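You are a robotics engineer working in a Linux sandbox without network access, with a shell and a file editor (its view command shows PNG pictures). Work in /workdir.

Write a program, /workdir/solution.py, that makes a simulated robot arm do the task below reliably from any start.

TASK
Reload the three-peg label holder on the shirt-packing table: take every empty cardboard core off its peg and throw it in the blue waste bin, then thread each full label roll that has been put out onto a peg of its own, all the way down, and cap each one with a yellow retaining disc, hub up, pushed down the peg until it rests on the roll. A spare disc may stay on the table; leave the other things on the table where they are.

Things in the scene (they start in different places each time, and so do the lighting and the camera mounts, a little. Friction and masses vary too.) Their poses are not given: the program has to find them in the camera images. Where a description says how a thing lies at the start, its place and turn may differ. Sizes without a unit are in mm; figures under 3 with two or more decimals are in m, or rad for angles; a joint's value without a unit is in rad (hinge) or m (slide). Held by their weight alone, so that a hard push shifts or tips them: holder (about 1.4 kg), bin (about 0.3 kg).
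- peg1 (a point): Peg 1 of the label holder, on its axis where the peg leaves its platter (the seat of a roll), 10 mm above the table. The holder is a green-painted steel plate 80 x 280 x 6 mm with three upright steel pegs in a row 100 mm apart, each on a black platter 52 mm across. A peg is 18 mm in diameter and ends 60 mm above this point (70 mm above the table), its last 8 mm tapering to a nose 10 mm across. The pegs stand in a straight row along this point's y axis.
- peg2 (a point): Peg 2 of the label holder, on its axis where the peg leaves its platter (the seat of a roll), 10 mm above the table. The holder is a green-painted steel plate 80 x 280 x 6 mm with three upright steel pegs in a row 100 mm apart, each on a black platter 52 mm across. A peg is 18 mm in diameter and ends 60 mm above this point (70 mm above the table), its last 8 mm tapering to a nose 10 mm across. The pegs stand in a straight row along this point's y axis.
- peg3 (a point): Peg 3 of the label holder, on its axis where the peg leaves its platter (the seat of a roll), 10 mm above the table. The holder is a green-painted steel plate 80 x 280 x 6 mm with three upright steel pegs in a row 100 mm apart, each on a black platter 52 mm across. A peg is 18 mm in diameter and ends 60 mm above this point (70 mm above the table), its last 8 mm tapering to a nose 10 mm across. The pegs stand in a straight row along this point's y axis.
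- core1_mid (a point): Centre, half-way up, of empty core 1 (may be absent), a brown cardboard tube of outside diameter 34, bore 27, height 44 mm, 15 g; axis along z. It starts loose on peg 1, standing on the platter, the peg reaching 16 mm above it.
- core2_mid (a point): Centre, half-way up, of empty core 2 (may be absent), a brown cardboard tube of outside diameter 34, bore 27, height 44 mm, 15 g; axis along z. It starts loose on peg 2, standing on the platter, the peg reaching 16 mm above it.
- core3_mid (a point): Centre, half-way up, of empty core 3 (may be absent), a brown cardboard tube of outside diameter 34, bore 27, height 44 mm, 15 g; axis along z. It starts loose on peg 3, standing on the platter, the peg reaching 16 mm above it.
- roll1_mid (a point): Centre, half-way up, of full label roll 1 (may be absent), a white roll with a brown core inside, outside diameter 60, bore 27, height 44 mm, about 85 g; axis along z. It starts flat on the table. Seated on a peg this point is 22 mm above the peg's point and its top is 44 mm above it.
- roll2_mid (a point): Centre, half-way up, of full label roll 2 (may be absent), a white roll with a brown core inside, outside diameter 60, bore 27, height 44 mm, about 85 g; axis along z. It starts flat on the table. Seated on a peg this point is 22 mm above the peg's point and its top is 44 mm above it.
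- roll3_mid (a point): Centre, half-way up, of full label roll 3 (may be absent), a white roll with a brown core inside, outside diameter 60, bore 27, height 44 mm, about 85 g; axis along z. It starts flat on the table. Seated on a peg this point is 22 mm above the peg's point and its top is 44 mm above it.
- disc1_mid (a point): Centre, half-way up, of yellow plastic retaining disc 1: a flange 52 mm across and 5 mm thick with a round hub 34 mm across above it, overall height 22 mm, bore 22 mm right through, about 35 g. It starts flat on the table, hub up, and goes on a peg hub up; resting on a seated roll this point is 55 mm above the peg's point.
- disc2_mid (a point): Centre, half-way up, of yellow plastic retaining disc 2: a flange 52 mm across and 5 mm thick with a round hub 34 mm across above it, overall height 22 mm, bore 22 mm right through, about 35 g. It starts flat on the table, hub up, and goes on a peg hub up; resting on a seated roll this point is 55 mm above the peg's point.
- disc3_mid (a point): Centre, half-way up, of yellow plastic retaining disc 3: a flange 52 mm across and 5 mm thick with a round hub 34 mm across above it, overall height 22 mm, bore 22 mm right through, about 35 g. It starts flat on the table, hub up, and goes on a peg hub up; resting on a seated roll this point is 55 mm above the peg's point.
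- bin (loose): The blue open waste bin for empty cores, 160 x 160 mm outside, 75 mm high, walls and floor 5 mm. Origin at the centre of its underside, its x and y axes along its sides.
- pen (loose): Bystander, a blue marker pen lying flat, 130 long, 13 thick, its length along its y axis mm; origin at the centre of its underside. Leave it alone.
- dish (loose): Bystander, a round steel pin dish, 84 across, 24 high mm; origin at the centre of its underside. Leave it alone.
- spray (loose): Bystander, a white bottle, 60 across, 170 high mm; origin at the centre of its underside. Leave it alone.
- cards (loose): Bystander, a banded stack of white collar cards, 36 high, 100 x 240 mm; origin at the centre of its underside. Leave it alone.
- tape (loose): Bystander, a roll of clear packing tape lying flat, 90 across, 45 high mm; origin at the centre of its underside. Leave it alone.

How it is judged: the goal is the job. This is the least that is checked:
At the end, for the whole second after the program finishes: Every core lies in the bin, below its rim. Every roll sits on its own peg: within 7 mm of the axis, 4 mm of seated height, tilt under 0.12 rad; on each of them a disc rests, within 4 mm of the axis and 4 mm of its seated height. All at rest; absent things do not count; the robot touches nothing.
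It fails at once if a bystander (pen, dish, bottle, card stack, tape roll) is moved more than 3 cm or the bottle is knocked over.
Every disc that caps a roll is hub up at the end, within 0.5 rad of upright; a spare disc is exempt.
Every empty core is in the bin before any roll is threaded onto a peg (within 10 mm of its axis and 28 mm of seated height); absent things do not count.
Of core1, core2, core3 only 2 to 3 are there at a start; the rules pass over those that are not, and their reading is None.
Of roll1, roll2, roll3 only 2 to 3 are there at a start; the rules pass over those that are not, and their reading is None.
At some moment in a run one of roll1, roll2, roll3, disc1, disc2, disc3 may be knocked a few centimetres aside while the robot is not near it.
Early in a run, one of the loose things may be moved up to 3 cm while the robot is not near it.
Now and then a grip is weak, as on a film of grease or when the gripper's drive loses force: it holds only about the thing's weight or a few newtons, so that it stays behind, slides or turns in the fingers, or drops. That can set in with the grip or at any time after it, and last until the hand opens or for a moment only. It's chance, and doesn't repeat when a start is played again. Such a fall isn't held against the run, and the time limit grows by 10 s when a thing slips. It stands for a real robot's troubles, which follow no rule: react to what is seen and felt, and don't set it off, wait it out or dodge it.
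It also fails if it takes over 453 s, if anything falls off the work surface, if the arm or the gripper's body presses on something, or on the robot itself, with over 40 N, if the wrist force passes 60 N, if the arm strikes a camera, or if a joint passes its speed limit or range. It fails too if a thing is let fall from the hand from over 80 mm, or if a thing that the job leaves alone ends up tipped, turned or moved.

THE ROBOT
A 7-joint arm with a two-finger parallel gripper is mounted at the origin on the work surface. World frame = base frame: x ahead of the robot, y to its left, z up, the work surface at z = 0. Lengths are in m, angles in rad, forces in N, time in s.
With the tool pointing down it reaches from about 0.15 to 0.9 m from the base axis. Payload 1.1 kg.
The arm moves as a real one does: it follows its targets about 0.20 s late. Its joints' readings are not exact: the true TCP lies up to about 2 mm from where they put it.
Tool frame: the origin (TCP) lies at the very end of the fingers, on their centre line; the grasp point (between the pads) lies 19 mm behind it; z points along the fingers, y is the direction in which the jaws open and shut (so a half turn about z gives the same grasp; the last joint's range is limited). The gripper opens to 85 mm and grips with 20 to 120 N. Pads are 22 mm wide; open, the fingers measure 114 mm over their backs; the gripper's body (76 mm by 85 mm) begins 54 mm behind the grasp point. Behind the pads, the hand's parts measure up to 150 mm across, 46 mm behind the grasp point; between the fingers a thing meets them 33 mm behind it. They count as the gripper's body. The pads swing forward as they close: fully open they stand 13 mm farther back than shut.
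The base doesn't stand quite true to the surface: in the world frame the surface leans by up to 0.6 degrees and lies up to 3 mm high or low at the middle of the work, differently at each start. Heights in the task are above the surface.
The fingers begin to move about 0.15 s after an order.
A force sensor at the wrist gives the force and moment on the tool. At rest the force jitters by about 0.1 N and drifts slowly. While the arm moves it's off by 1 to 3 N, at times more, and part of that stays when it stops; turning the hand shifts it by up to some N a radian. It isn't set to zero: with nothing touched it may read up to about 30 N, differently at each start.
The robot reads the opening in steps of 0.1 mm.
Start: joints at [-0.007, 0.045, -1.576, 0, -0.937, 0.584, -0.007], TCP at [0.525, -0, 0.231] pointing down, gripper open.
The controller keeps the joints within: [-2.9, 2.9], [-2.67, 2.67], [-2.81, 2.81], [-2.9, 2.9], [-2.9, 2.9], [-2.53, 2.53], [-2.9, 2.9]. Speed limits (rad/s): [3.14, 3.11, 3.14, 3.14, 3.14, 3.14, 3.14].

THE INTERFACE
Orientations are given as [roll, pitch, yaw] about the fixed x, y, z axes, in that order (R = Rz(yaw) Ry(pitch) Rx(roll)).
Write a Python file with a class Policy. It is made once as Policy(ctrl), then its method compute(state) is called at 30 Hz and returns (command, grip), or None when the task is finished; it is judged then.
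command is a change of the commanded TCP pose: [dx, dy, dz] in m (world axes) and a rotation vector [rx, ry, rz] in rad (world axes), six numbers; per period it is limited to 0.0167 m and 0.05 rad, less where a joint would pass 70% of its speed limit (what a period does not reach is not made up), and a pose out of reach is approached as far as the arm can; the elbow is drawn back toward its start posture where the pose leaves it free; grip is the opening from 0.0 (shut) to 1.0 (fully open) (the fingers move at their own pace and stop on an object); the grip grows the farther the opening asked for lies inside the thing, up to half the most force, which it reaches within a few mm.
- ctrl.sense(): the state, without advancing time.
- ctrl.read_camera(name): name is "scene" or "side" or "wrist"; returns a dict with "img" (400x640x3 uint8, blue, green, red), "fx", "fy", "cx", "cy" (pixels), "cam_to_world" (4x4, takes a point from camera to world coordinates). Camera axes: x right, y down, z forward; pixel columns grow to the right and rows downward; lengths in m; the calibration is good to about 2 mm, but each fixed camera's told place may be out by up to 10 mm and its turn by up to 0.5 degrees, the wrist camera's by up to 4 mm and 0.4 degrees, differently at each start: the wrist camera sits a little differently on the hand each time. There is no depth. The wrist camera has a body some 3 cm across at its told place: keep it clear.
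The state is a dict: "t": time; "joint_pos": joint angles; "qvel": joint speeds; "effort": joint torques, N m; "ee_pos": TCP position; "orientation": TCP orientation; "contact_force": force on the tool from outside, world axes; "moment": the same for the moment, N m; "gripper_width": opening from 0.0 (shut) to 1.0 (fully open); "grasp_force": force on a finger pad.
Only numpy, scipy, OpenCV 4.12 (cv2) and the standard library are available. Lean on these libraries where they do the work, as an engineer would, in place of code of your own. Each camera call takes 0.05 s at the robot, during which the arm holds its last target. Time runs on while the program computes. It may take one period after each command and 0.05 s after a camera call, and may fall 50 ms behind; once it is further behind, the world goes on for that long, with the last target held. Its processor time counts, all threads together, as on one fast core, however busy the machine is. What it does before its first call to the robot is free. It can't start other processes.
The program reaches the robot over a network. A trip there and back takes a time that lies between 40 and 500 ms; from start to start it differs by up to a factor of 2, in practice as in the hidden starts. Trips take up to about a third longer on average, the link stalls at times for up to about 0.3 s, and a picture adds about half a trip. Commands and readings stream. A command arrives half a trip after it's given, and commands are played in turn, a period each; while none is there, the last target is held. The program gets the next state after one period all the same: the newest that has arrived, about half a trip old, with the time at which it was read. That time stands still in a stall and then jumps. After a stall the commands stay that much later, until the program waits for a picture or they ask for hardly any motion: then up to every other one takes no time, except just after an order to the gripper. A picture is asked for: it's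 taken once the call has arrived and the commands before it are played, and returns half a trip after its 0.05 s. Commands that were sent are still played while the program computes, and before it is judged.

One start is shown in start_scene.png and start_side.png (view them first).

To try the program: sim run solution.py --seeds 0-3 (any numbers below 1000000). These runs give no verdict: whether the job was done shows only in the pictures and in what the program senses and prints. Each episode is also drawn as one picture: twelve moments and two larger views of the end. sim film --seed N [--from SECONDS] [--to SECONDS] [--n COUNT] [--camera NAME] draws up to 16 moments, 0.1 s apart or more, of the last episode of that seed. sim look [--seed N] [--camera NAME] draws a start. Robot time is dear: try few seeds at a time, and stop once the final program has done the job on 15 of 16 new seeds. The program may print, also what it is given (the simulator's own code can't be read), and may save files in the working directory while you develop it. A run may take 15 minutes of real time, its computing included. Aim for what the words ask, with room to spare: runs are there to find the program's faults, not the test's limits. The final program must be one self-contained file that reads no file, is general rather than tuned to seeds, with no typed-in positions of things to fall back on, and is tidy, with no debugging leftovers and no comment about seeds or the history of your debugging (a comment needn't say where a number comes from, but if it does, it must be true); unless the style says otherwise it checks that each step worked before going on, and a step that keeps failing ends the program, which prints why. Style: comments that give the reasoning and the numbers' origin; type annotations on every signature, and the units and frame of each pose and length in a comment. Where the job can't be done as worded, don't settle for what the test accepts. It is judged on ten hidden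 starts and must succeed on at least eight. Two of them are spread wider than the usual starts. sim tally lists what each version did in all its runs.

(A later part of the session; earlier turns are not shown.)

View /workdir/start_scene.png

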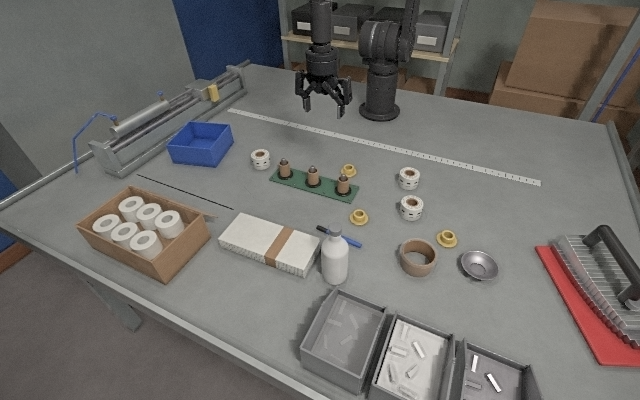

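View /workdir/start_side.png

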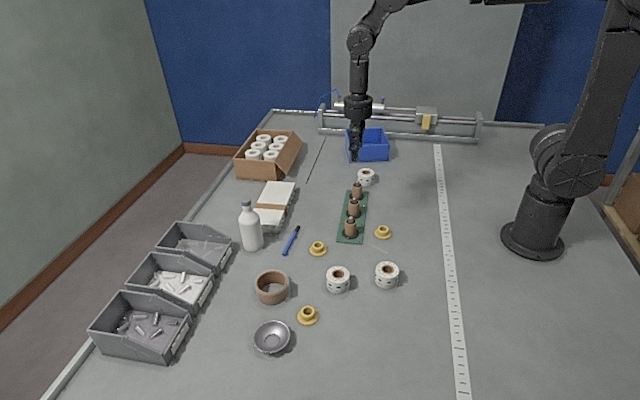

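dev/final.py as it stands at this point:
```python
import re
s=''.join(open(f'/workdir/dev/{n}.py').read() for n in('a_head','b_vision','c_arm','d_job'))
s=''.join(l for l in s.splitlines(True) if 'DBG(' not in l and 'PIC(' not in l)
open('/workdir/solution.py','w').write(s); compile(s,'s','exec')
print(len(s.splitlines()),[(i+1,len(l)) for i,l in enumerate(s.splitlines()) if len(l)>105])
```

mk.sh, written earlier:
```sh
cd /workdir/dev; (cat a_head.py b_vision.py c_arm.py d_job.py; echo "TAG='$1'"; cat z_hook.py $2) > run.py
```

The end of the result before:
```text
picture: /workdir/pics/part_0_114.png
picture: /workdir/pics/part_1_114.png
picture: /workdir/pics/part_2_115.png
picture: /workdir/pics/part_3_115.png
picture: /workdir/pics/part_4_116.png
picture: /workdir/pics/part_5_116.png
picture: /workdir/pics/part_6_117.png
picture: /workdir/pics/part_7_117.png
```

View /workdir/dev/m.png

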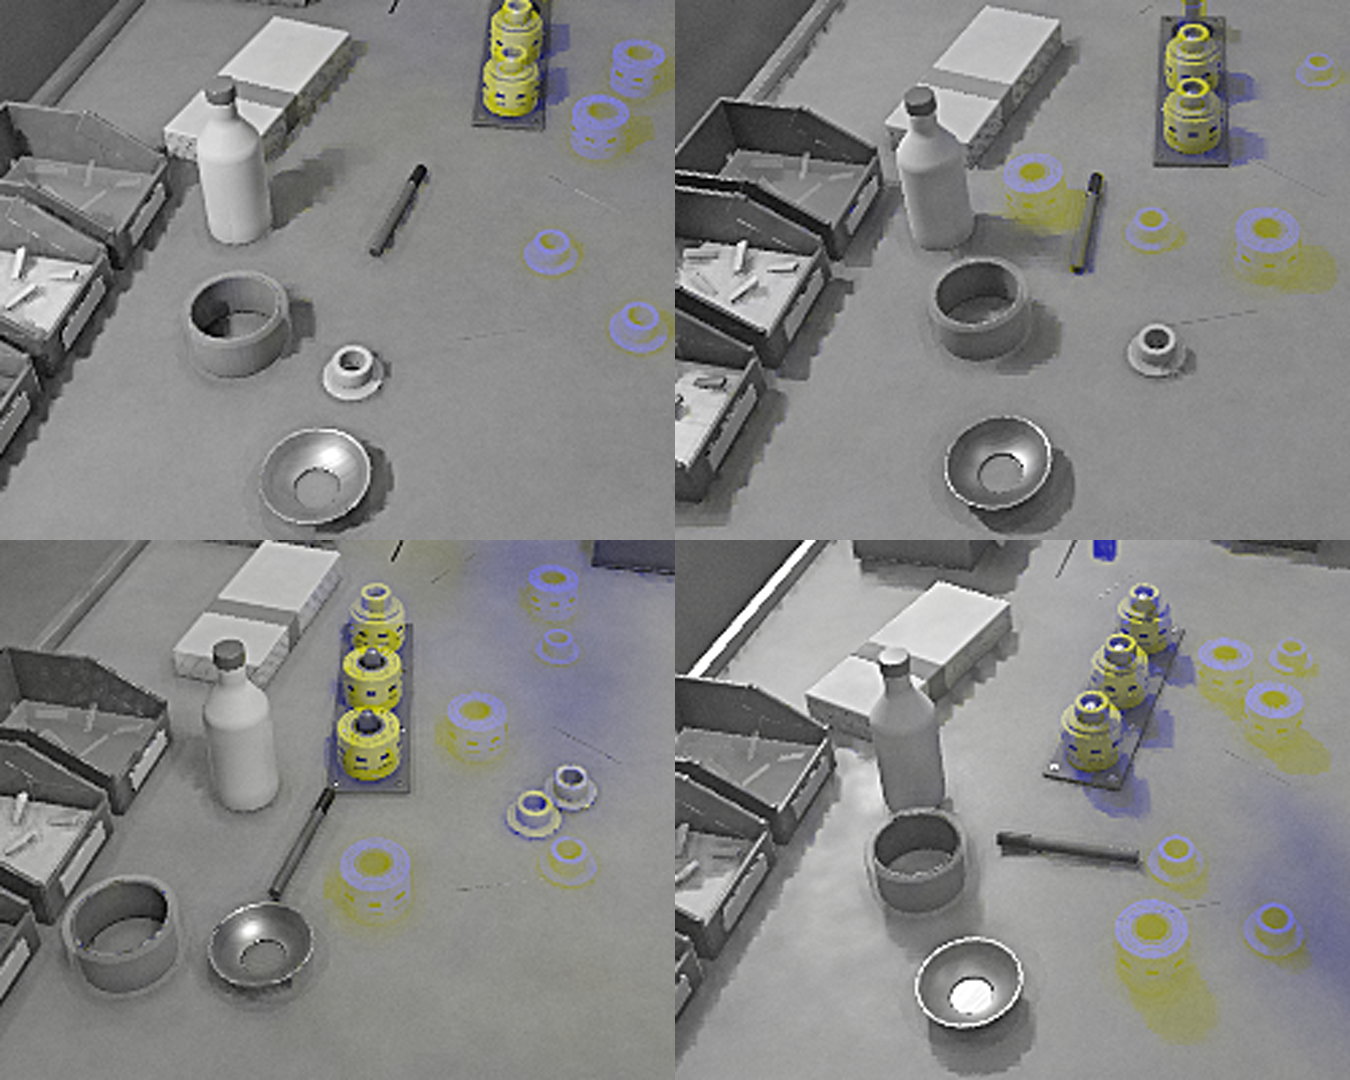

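```bash
cd /workdir && sim film --seed 115 --from 30 --to 30.05 --n 1 --camera side; sim film --seed 115 --from 72 --to 72.05 --n 1 --camera side; python3 -c "
import cv2,numpy as np
a=cv2.imread('pics/part_2_115.png',0);o=[]
for k in (8,9,3):
    b=cv2.imread(f'pics/part_{k}_115.png',0)
    o.append(cv2.resize(np.dstack([a,b,b])[230:320,220:320],None,fx=4.5,fy=4.5,interpolation=cv2.INTER_CUBIC))
cv2.imwrite('dev/m.png',np.hstack(o))"; sh dev/mk.sh h && sim run dev/run.py --seeds 116 2>&1 | grep -v "# \(trim\|bin\|refit [0-9]\|peg . brown\)"
```

View /workdir/dev/m.png

```text
picture: /workdir/pics/part_8_115.png
picture: /workdir/pics/part_9_115.png
seed 116: ran (181.09 s, 3.24 s of it while the program computed)
  peaks (forces smoothed over 0.04 s; joint_speed as a share of its limit): {'wrist_N': 13.81, 'joint_speed': 0.52}
  printed:
             # hue 40.17066192626953
             # calib 30 30 [ 0.91  2.27  1.98 -5.14  0.19  1.53  0.58  1.22 -3.85  0.13  1.4   0.59] 0.17
             # bottle [0.76 0.24 0.  ] 36.863113 17.122272 [0.79 0.19 0.  ]
      20.8 s  pegs: bare, core, core; on the table: roll, disc, roll, disc, roll, disc
             # [('roll', [559.0, 126.0, 22.0], 0.11), ('disc', [500.0, -49.0, 11.0], 0.11), ('roll', [604.0, 341.0, 22.0], 0.11), ('disc', [458.0, 177.0, 11.0], 0.12), ('roll', [518.0, -135.0, 22.0], 0.13), ('disc', [449.0, 268.0, 11.0], 0.13)]
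             # grip 31.7 58.8
      36.4 s  1 of 2 cores in the bin
             # grip 31.8 58.8
      53.2 s  2 of 2 cores in the bin
             # bottle [0.755 0.24  0.   ] 36.22812 15.976802 [0.79 0.19 0.  ]
      73.4 s  pegs: bare, bare, bare; on the table: roll, disc, disc, roll, disc, roll
             # [('roll', [604.0, 342.0, 22.0], 0.1), ('disc', [458.0, 175.0, 11.0], 0.11), ('disc', [500.0, -49.0, 11.0], 0.12), ('roll', [560.0, 126.0, 22.0], 0.13), ('disc', [487.0, 218.0, 11.0], 0.14), ('roll', [518.0, -135.0, 22.0], 0.15)]
             # pick roll 1.0 0.15 dz -0.8
             # grip 57.6 64.0
             # held roll 1 [ 0.6 -0.2  0.8] tilt -0.0 0.36
             # peg 2 roll [-0.8  0.6 32. ] high -0.5 0.19
      92.7 s  roll on peg 3
             # pick roll 0.2 0.17 dz 0.6
             # grip 57.9 64.2
             # held roll 1 [ 0.3 -0.2  0.2] tilt -0.0 0.31
             # press -1.0 [-3.4 -0.5 13.7]
             # peg 0 roll [-0.2  0.3 32. ] high 1.0 0.18
     109.8 s  roll on peg 1
             # pick roll 0.9 0.16 dz -0.5
             # grip 57.9 62.5
             # held roll 1 [-0.  -0.2  0.3] tilt 0.0 0.29
             # press -1.0 [-1.9  0.4  6.8]
             # peg 1 roll [ 0.   0.8 32. ] high -0.3 0.16
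     127.4 s  roll on peg 2
             # pick disc 0.5 0.15 dz 0.7
             # grip 30.9 59.5
             # held disc 1 [-0.1 -0.1  1.4] tilt -0.0 0.24
             # press -2.5 [-2.4 -0.8 10.1]
             # peg 2 disc [ 0.3  0.7 65. ] high -1.9 0.27
     145.2 s  disc on peg 3
             # pick disc 0.3 0.23 dz -0.8
             # grip 30.9 60.6
             # held disc 1 [ 0.1 -0.3  0.9] tilt 0.0 0.26
             # press -2.5 [-2.5  0.6  8.1]
             # peg 0 disc [ 0.5  0.3 65. ] high -2.3 0.31
     161.8 s  disc on peg 1
             # pick disc 1.9 0.26 dz 0.4
             # grip 31.5 59.4
             # held disc 1 [ 0.4 -0.1  0.6] tilt -0.0 0.31
             # press -1.0 [-1.2 -0.4  5.2]
             # peg 1 disc [-0.1  0.4 65. ] high -1.5 0.27
     177.6 s  disc on peg 2
             # peg 0 disc [ 0.2  0.8 65. ] high -2.9 0.29
             # peg 1 disc [-0.2  0.4 65. ] high -1.3 0.19
             # peg 2 disc [ 0.2  0.2 65. ] high -1.7 0.41
     179.5 s  done; pegs: capped, capped, capped; 2 cores in the bin
    /workdir/dev/log/h_38747.pkl wall 321 in pictures 42 44 trip 0.33976923076921556
seed 116 drawn, picture: /workdir/pics/film_40_116.png
1 run
```

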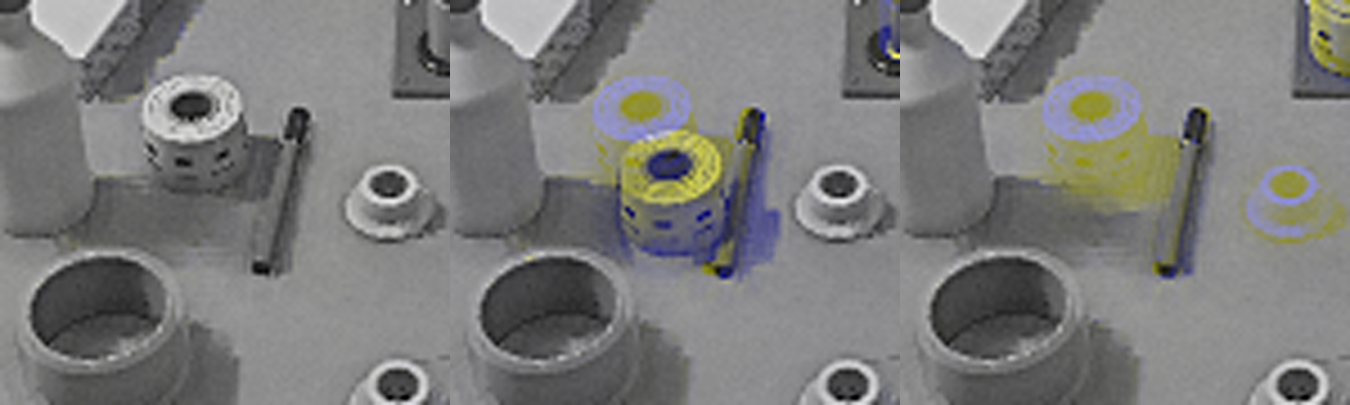

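```bash
cd /workdir && python3 dev/final.py; grep -n -i "dbg\|pic(\|seed\|debug" solution.py; md5sum solution.py; sim run solution.py --seeds 118-121; sim tally | tail -1
```

```text
1585 []
8bb6503c2a94314431edb7d023fa0b04  solution.py
seed 118: ran (229.39 s, 3.84 s of it while the program computed)
  peaks (forces smoothed over 0.04 s; joint_speed as a share of its limit): {'wrist_N': 17.8, 'joint_speed': 0.44}
  printed:
      23.3 s  pegs: core, core, core; on the table: roll, roll, disc, roll, disc, disc
      39.7 s  1 of 3 cores in the bin
      56.9 s  2 of 3 cores in the bin
      74.1 s  3 of 3 cores in the bin
      97.5 s  pegs: bare, bare, bare; on the table: disc, roll, roll, roll, disc, disc
     117.9 s  roll on peg 3
     138.0 s  roll on peg 2
     146.8 s  setback: it slipped out of the fingers
     167.9 s  roll on peg 1
     185.8 s  disc on peg 1
     206.1 s  disc on peg 3
     225.8 s  disc on peg 2
     227.8 s  done; pegs: capped, capped, capped; 3 cores in the bin
seed 119: ran (147.44 s, 3.51 s of it while the program computed)
  peaks (forces smoothed over 0.04 s; joint_speed as a share of its limit): {'wrist_N': 16.61, 'joint_speed': 0.43}
  printed:
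      21.9 s  pegs: core, bare, core; on the table: disc, roll, roll, disc, disc
      37.2 s  1 of 2 cores in the bin
      52.7 s  2 of 2 cores in the bin
      73.6 s  pegs: bare, bare, bare; on the table: roll, disc, disc, disc, roll
      92.0 s  roll on peg 3
     111.6 s  roll on peg 2
     127.6 s  disc on peg 2
     143.5 s  disc on peg 3
     145.9 s  done; pegs: bare, capped, capped; 2 cores in the bin
seed 120: ran (184.44 s, 3.48 s of it while the program computed)
  peaks (forces smoothed over 0.04 s; joint_speed as a share of its limit): {'wrist_N': 18.21, 'joint_speed': 0.44}
  printed:
      20.9 s  pegs: core, bare, core; on the table: disc, roll, roll, roll, disc, disc
      35.1 s  1 of 2 cores in the bin
      49.5 s  2 of 2 cores in the bin
      70.5 s  pegs: bare, bare, bare; on the table: disc, roll, roll, roll, disc, disc
      89.2 s  roll on peg 3
     108.1 s  roll on peg 2
     115.3 s  setback: the grip is weak
     134.0 s  roll on peg 1
     149.5 s  disc on peg 2
     164.7 s  disc on peg 3
     180.6 s  disc on peg 1
     182.9 s  done; pegs: capped, capped, capped; 2 cores in the bin
seed 121: ran (169.66 s, 3.58 s of it while the program computed)
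  peaks (forces smoothed over 0.04 s; joint_speed as a share of its limit): {'wrist_N': 19.86, 'joint_speed': 0.44}
  printed:
      22.1 s  pegs: core, core, core; on the table: roll, roll, disc, disc, disc
      36.5 s  1 of 3 cores in the bin
      42.6 s  setback: the grip is weak
      57.4 s  2 of 3 cores in the bin
      72.5 s  3 of 3 cores in the bin
      93.6 s  pegs: bare, bare, bare; on the table: roll, roll, disc, disc, disc
     112.5 s  roll on peg 2
     130.2 s  roll on peg 3
     147.1 s  disc on peg 3
     166.2 s  disc on peg 2
     168.1 s  done; pegs: bare, capped, capped; 3 cores in the bin
seed 118 drawn, picture: /workdir/pics/film_44_118.png
seed 119 drawn, picture: /workdir/pics/film_44_119.png
seed 120 drawn, picture: /workdir/pics/film_44_120.png
seed 121 drawn, picture: /workdir/pics/film_44_121.png
4 run
version 18, solution.py as it stands: 4 runs, on seeds 118-121; peak wrist force 20 N, highest fall 18 mm, largest shift of a thing to be left alone 0 mm
```

View /workdir/pics/film_44_118.png

View /workdir/pics/film_44_119.png

View /workdir/pics/film_44_120.png

View /workdir/pics/film_44_121.png

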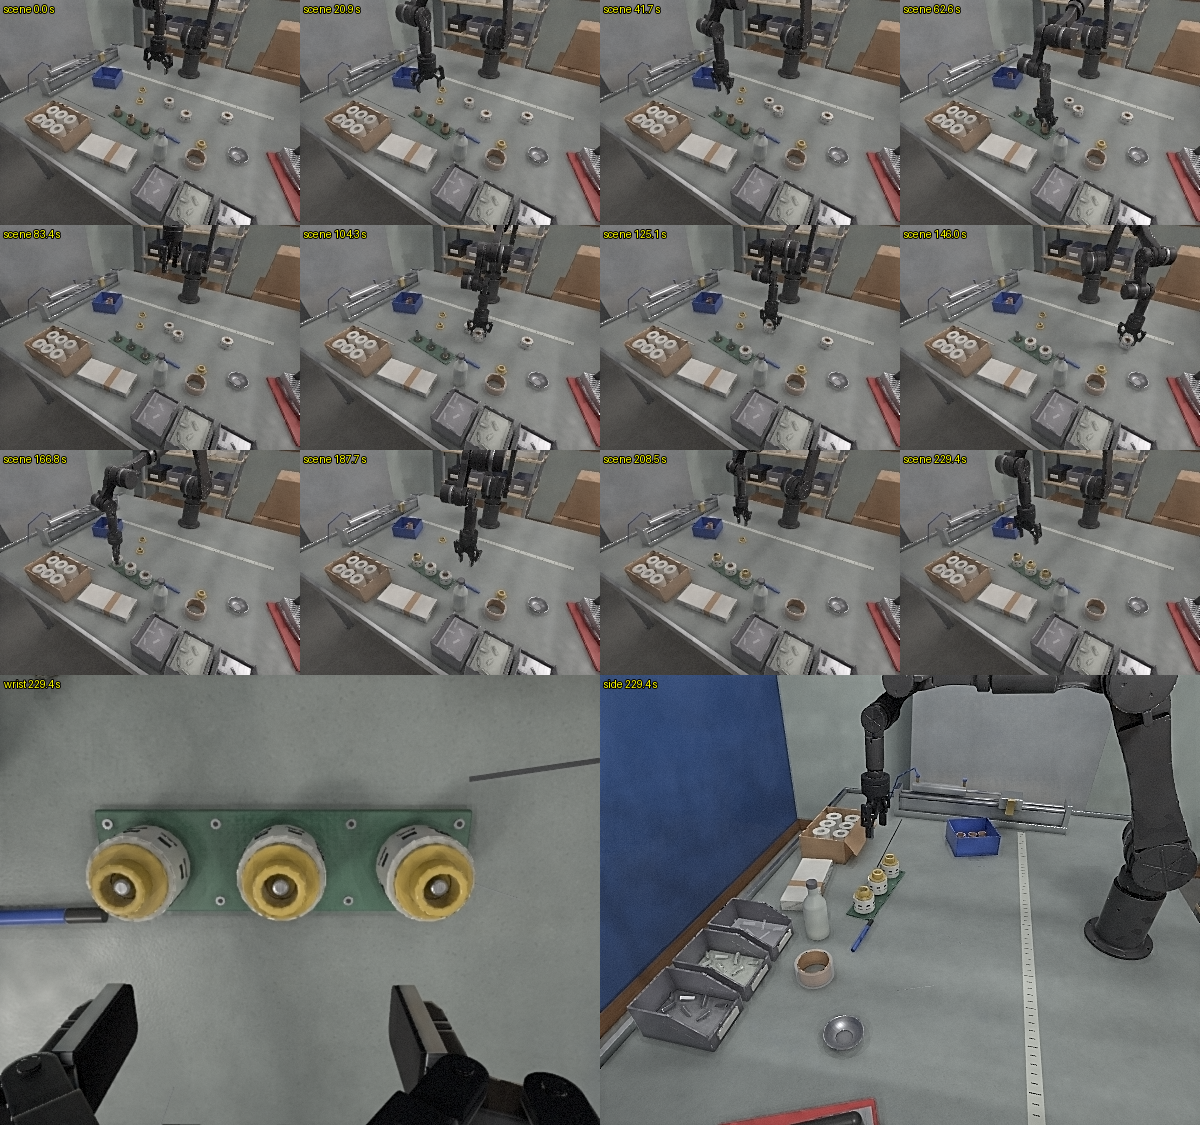

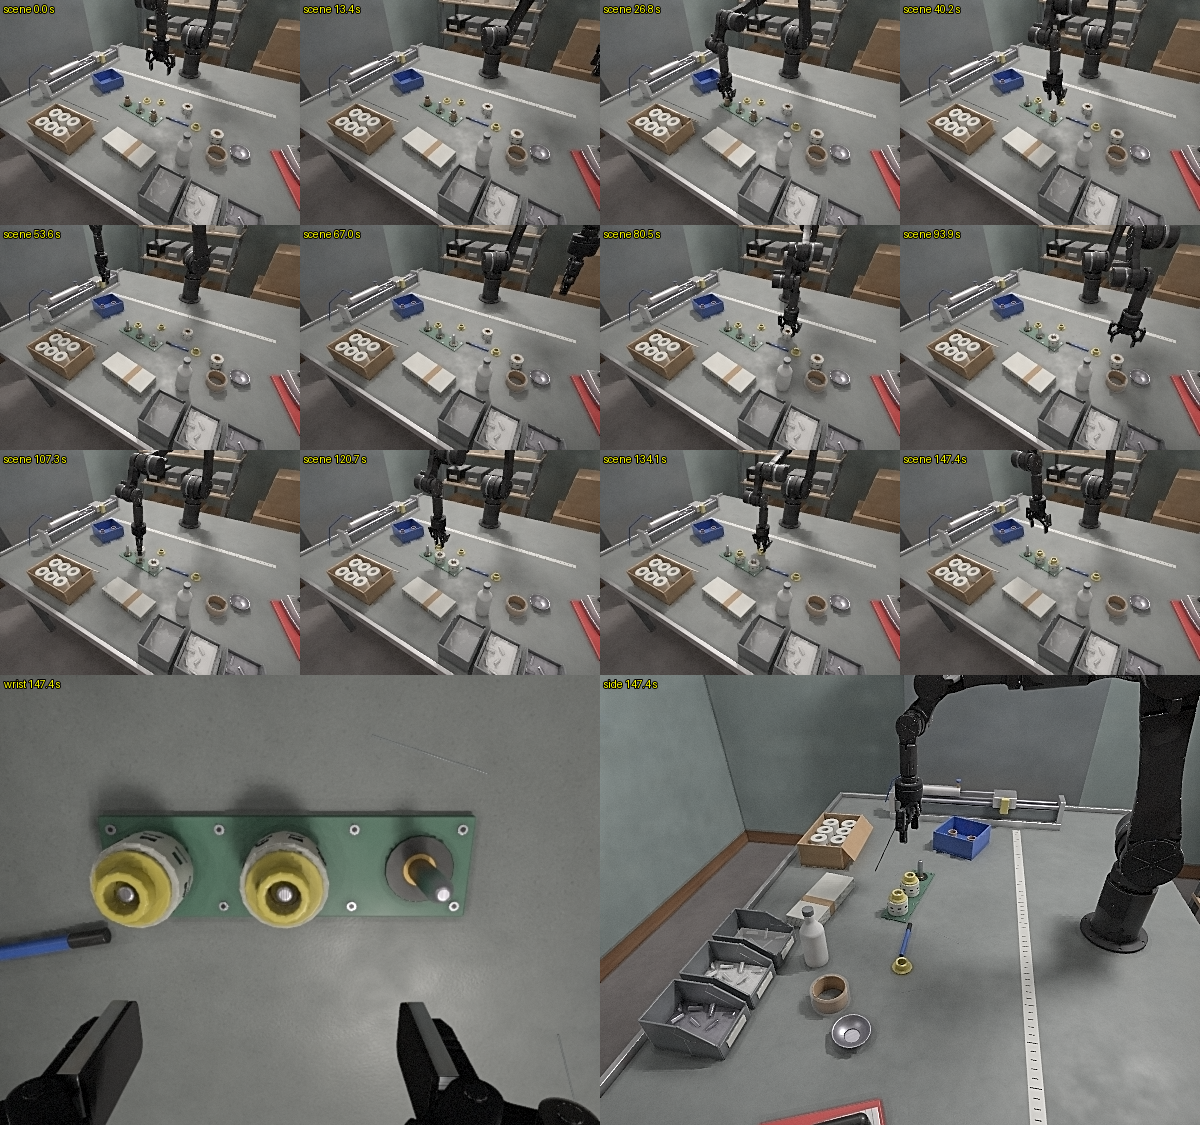

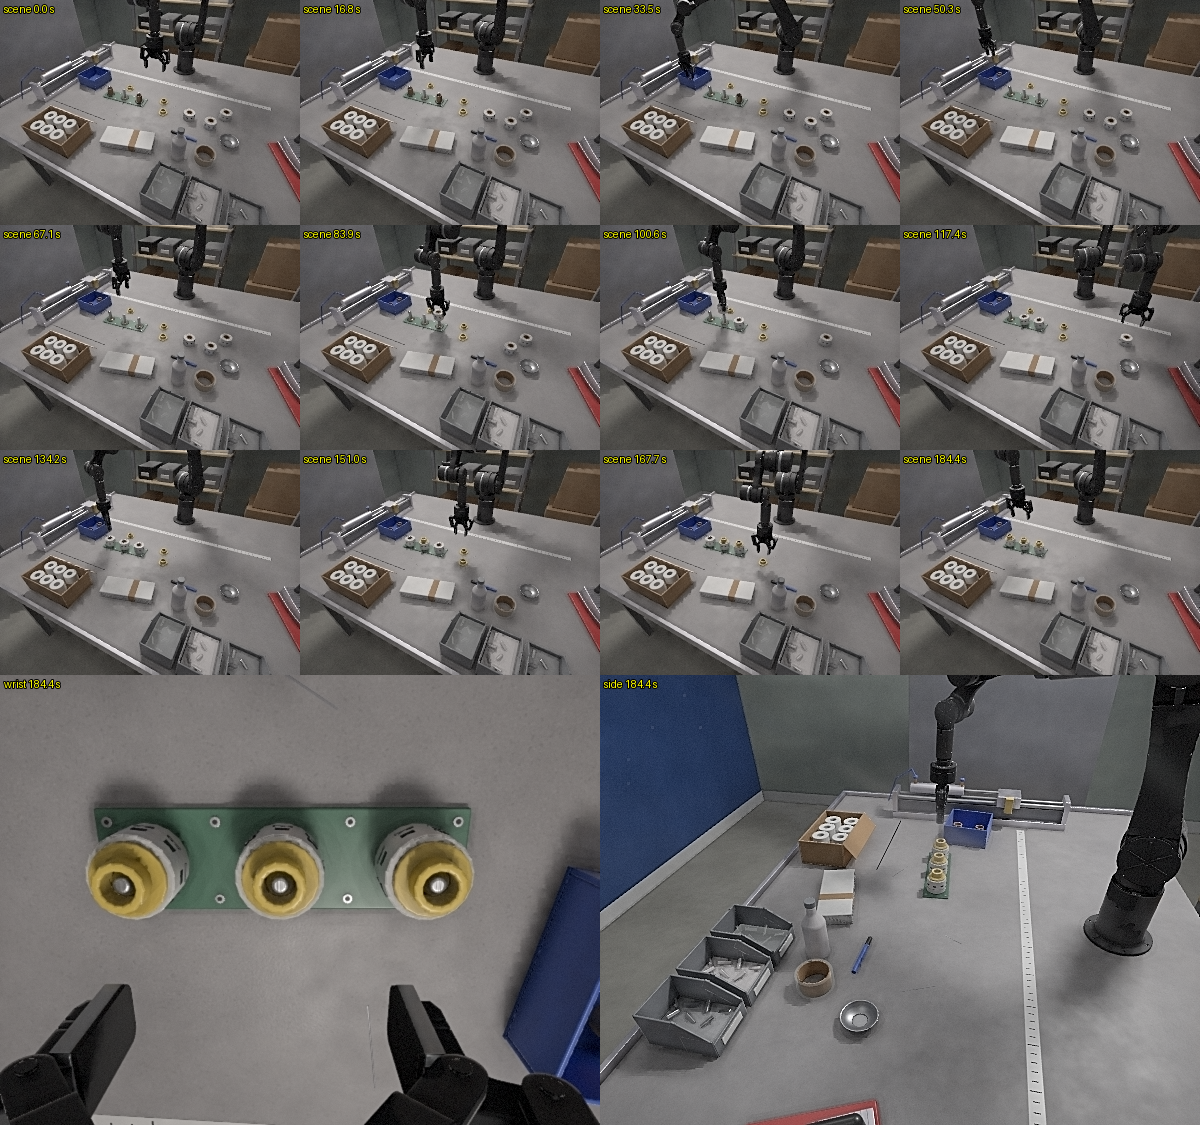

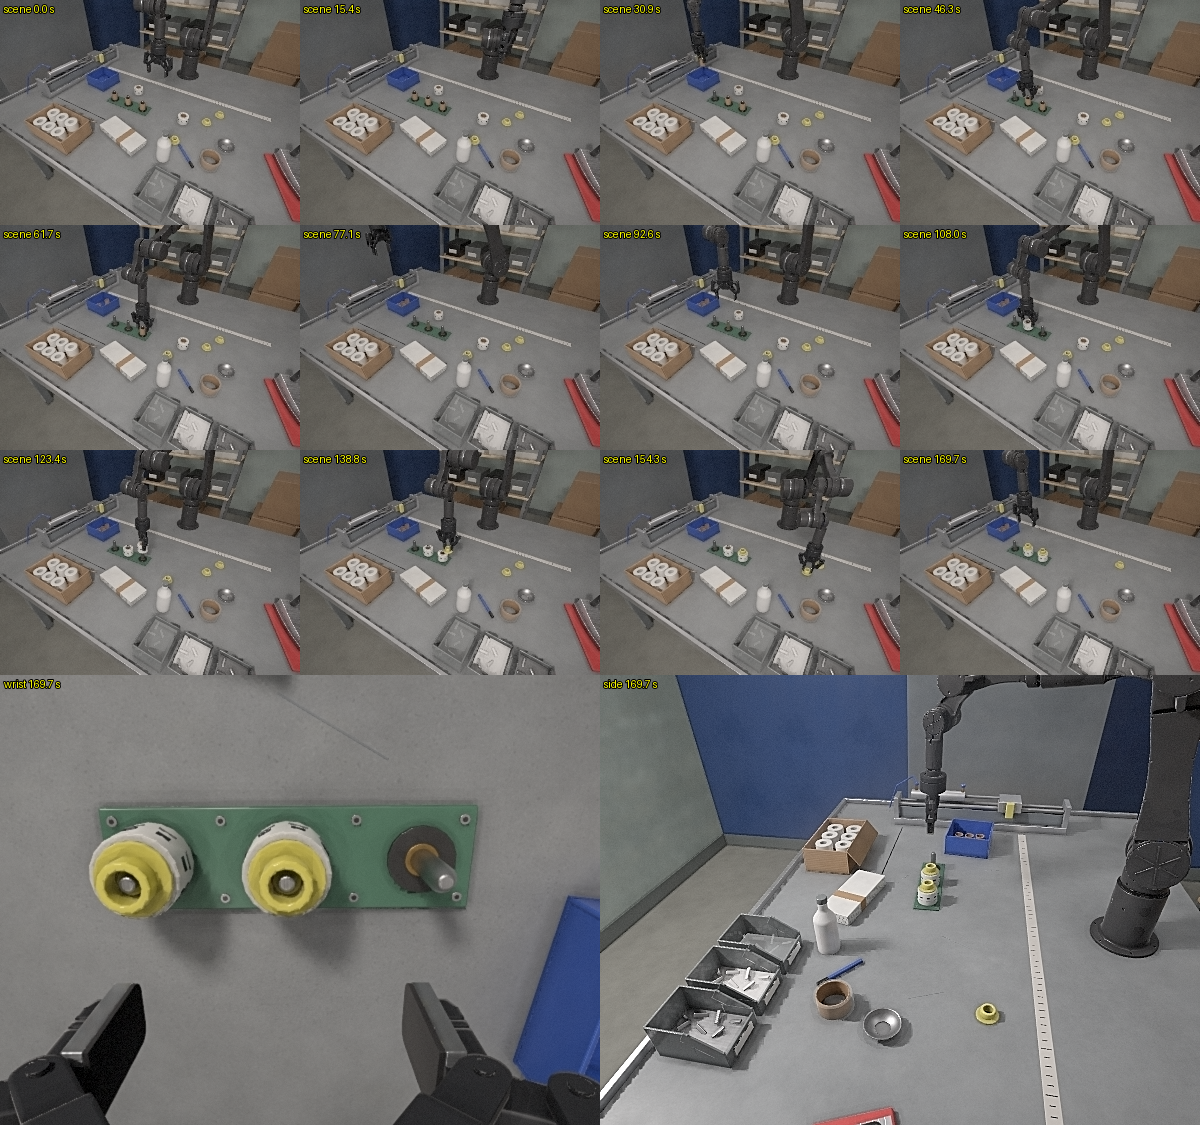

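```bash
cd /workdir && sim run solution.py --seeds 122-125; sim tally | tail -1
```

```text
seed 122: ran (221.82 s, 2.7 s of it while the program computed)
  peaks (forces smoothed over 0.04 s; joint_speed as a share of its limit): {'wrist_N': 17.44, 'joint_speed': 0.4}
  printed:
      23.2 s  pegs: core, core, core; on the table: roll, roll, roll, disc, disc, disc
      39.3 s  1 of 3 cores in the bin
      55.5 s  2 of 3 cores in the bin
      62.6 s  setback: the grip is weak
      79.0 s  3 of 3 cores in the bin
     100.8 s  pegs: bare, bare, bare; on the table: roll, roll, roll, disc, disc, disc
     121.3 s  roll on peg 3
     141.3 s  roll on peg 1
     160.0 s  roll on peg 2
     178.8 s  disc on peg 3
     198.0 s  disc on peg 2
     217.7 s  disc on peg 1
     220.2 s  done; pegs: capped, capped, capped; 3 cores in the bin
seed 123: ran (161.89 s, 3.46 s of it while the program computed)
  peaks (forces smoothed over 0.04 s; joint_speed as a share of its limit): {'wrist_N': 15.08, 'joint_speed': 0.41}
  printed:
      22.1 s  pegs: core, core, core; on the table: roll, roll, disc, disc, disc
      37.6 s  1 of 3 cores in the bin
      53.4 s  2 of 3 cores in the bin
      69.9 s  3 of 3 cores in the bin
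      90.7 s  pegs: bare, bare, bare; on the table: roll, roll, disc, disc, disc
     108.3 s  roll on peg 1
     125.0 s  roll on peg 3
     140.5 s  disc on peg 3
     157.9 s  disc on peg 1
     160.4 s  done; pegs: capped, bare, capped; 3 cores in the bin
seed 124: ran (179.95 s, 3.85 s of it while the program computed)
  peaks (forces smoothed over 0.04 s; joint_speed as a share of its limit): {'wrist_N': 23.03, 'joint_speed': 0.43}
  printed:
      21.0 s  pegs: bare, core, core; on the table: roll, disc, disc, disc, roll, roll
      37.0 s  1 of 2 cores in the bin
      53.4 s  2 of 2 cores in the bin
      73.7 s  pegs: bare, bare, bare; on the table: disc, disc, roll, disc, roll, roll
      93.2 s  roll on peg 3
     110.5 s  roll on peg 1
     128.9 s  roll on peg 2
     144.4 s  disc on peg 2
     160.0 s  disc on peg 3
     176.1 s  disc on peg 1
     178.4 s  done; pegs: capped, capped, capped; 2 cores in the bin
seed 125: ran (165.95 s, 3.77 s of it while the program computed)
  peaks (forces smoothed over 0.04 s; joint_speed as a share of its limit): {'wrist_N': 16.03, 'joint_speed': 0.4}
  printed:
      22.6 s  pegs: core, core, core; on the table: roll, roll, disc, disc, disc
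      38.1 s  1 of 3 cores in the bin
      53.0 s  2 of 3 cores in the bin
      68.5 s  3 of 3 cores in the bin
      90.7 s  pegs: bare, bare, bare; on the table: roll, roll, disc, disc, disc
     109.9 s  roll on peg 2
     128.2 s  roll on peg 3
     145.4 s  disc on peg 3
     162.6 s  disc on peg 2
     164.4 s  done; pegs: bare, capped, capped; 3 cores in the bin
seed 122 drawn, picture: /workdir/pics/film_48_122.png
seed 123 drawn, picture: /workdir/pics/film_48_123.png
seed 124 drawn, picture: /workdir/pics/film_48_124.png
seed 125 drawn, picture: /workdir/pics/film_48_125.png
4 run
version 18, solution.py as it stands: 8 runs, on seeds 118-125; peak wrist force 23 N, highest fall 19 mm, largest shift of a thing to be left alone 0 mm
```

View /workdir/pics/film_48_122.png

View /workdir/pics/film_48_123.png

View /workdir/pics/film_48_124.png

View /workdir/pics/film_48_125.png

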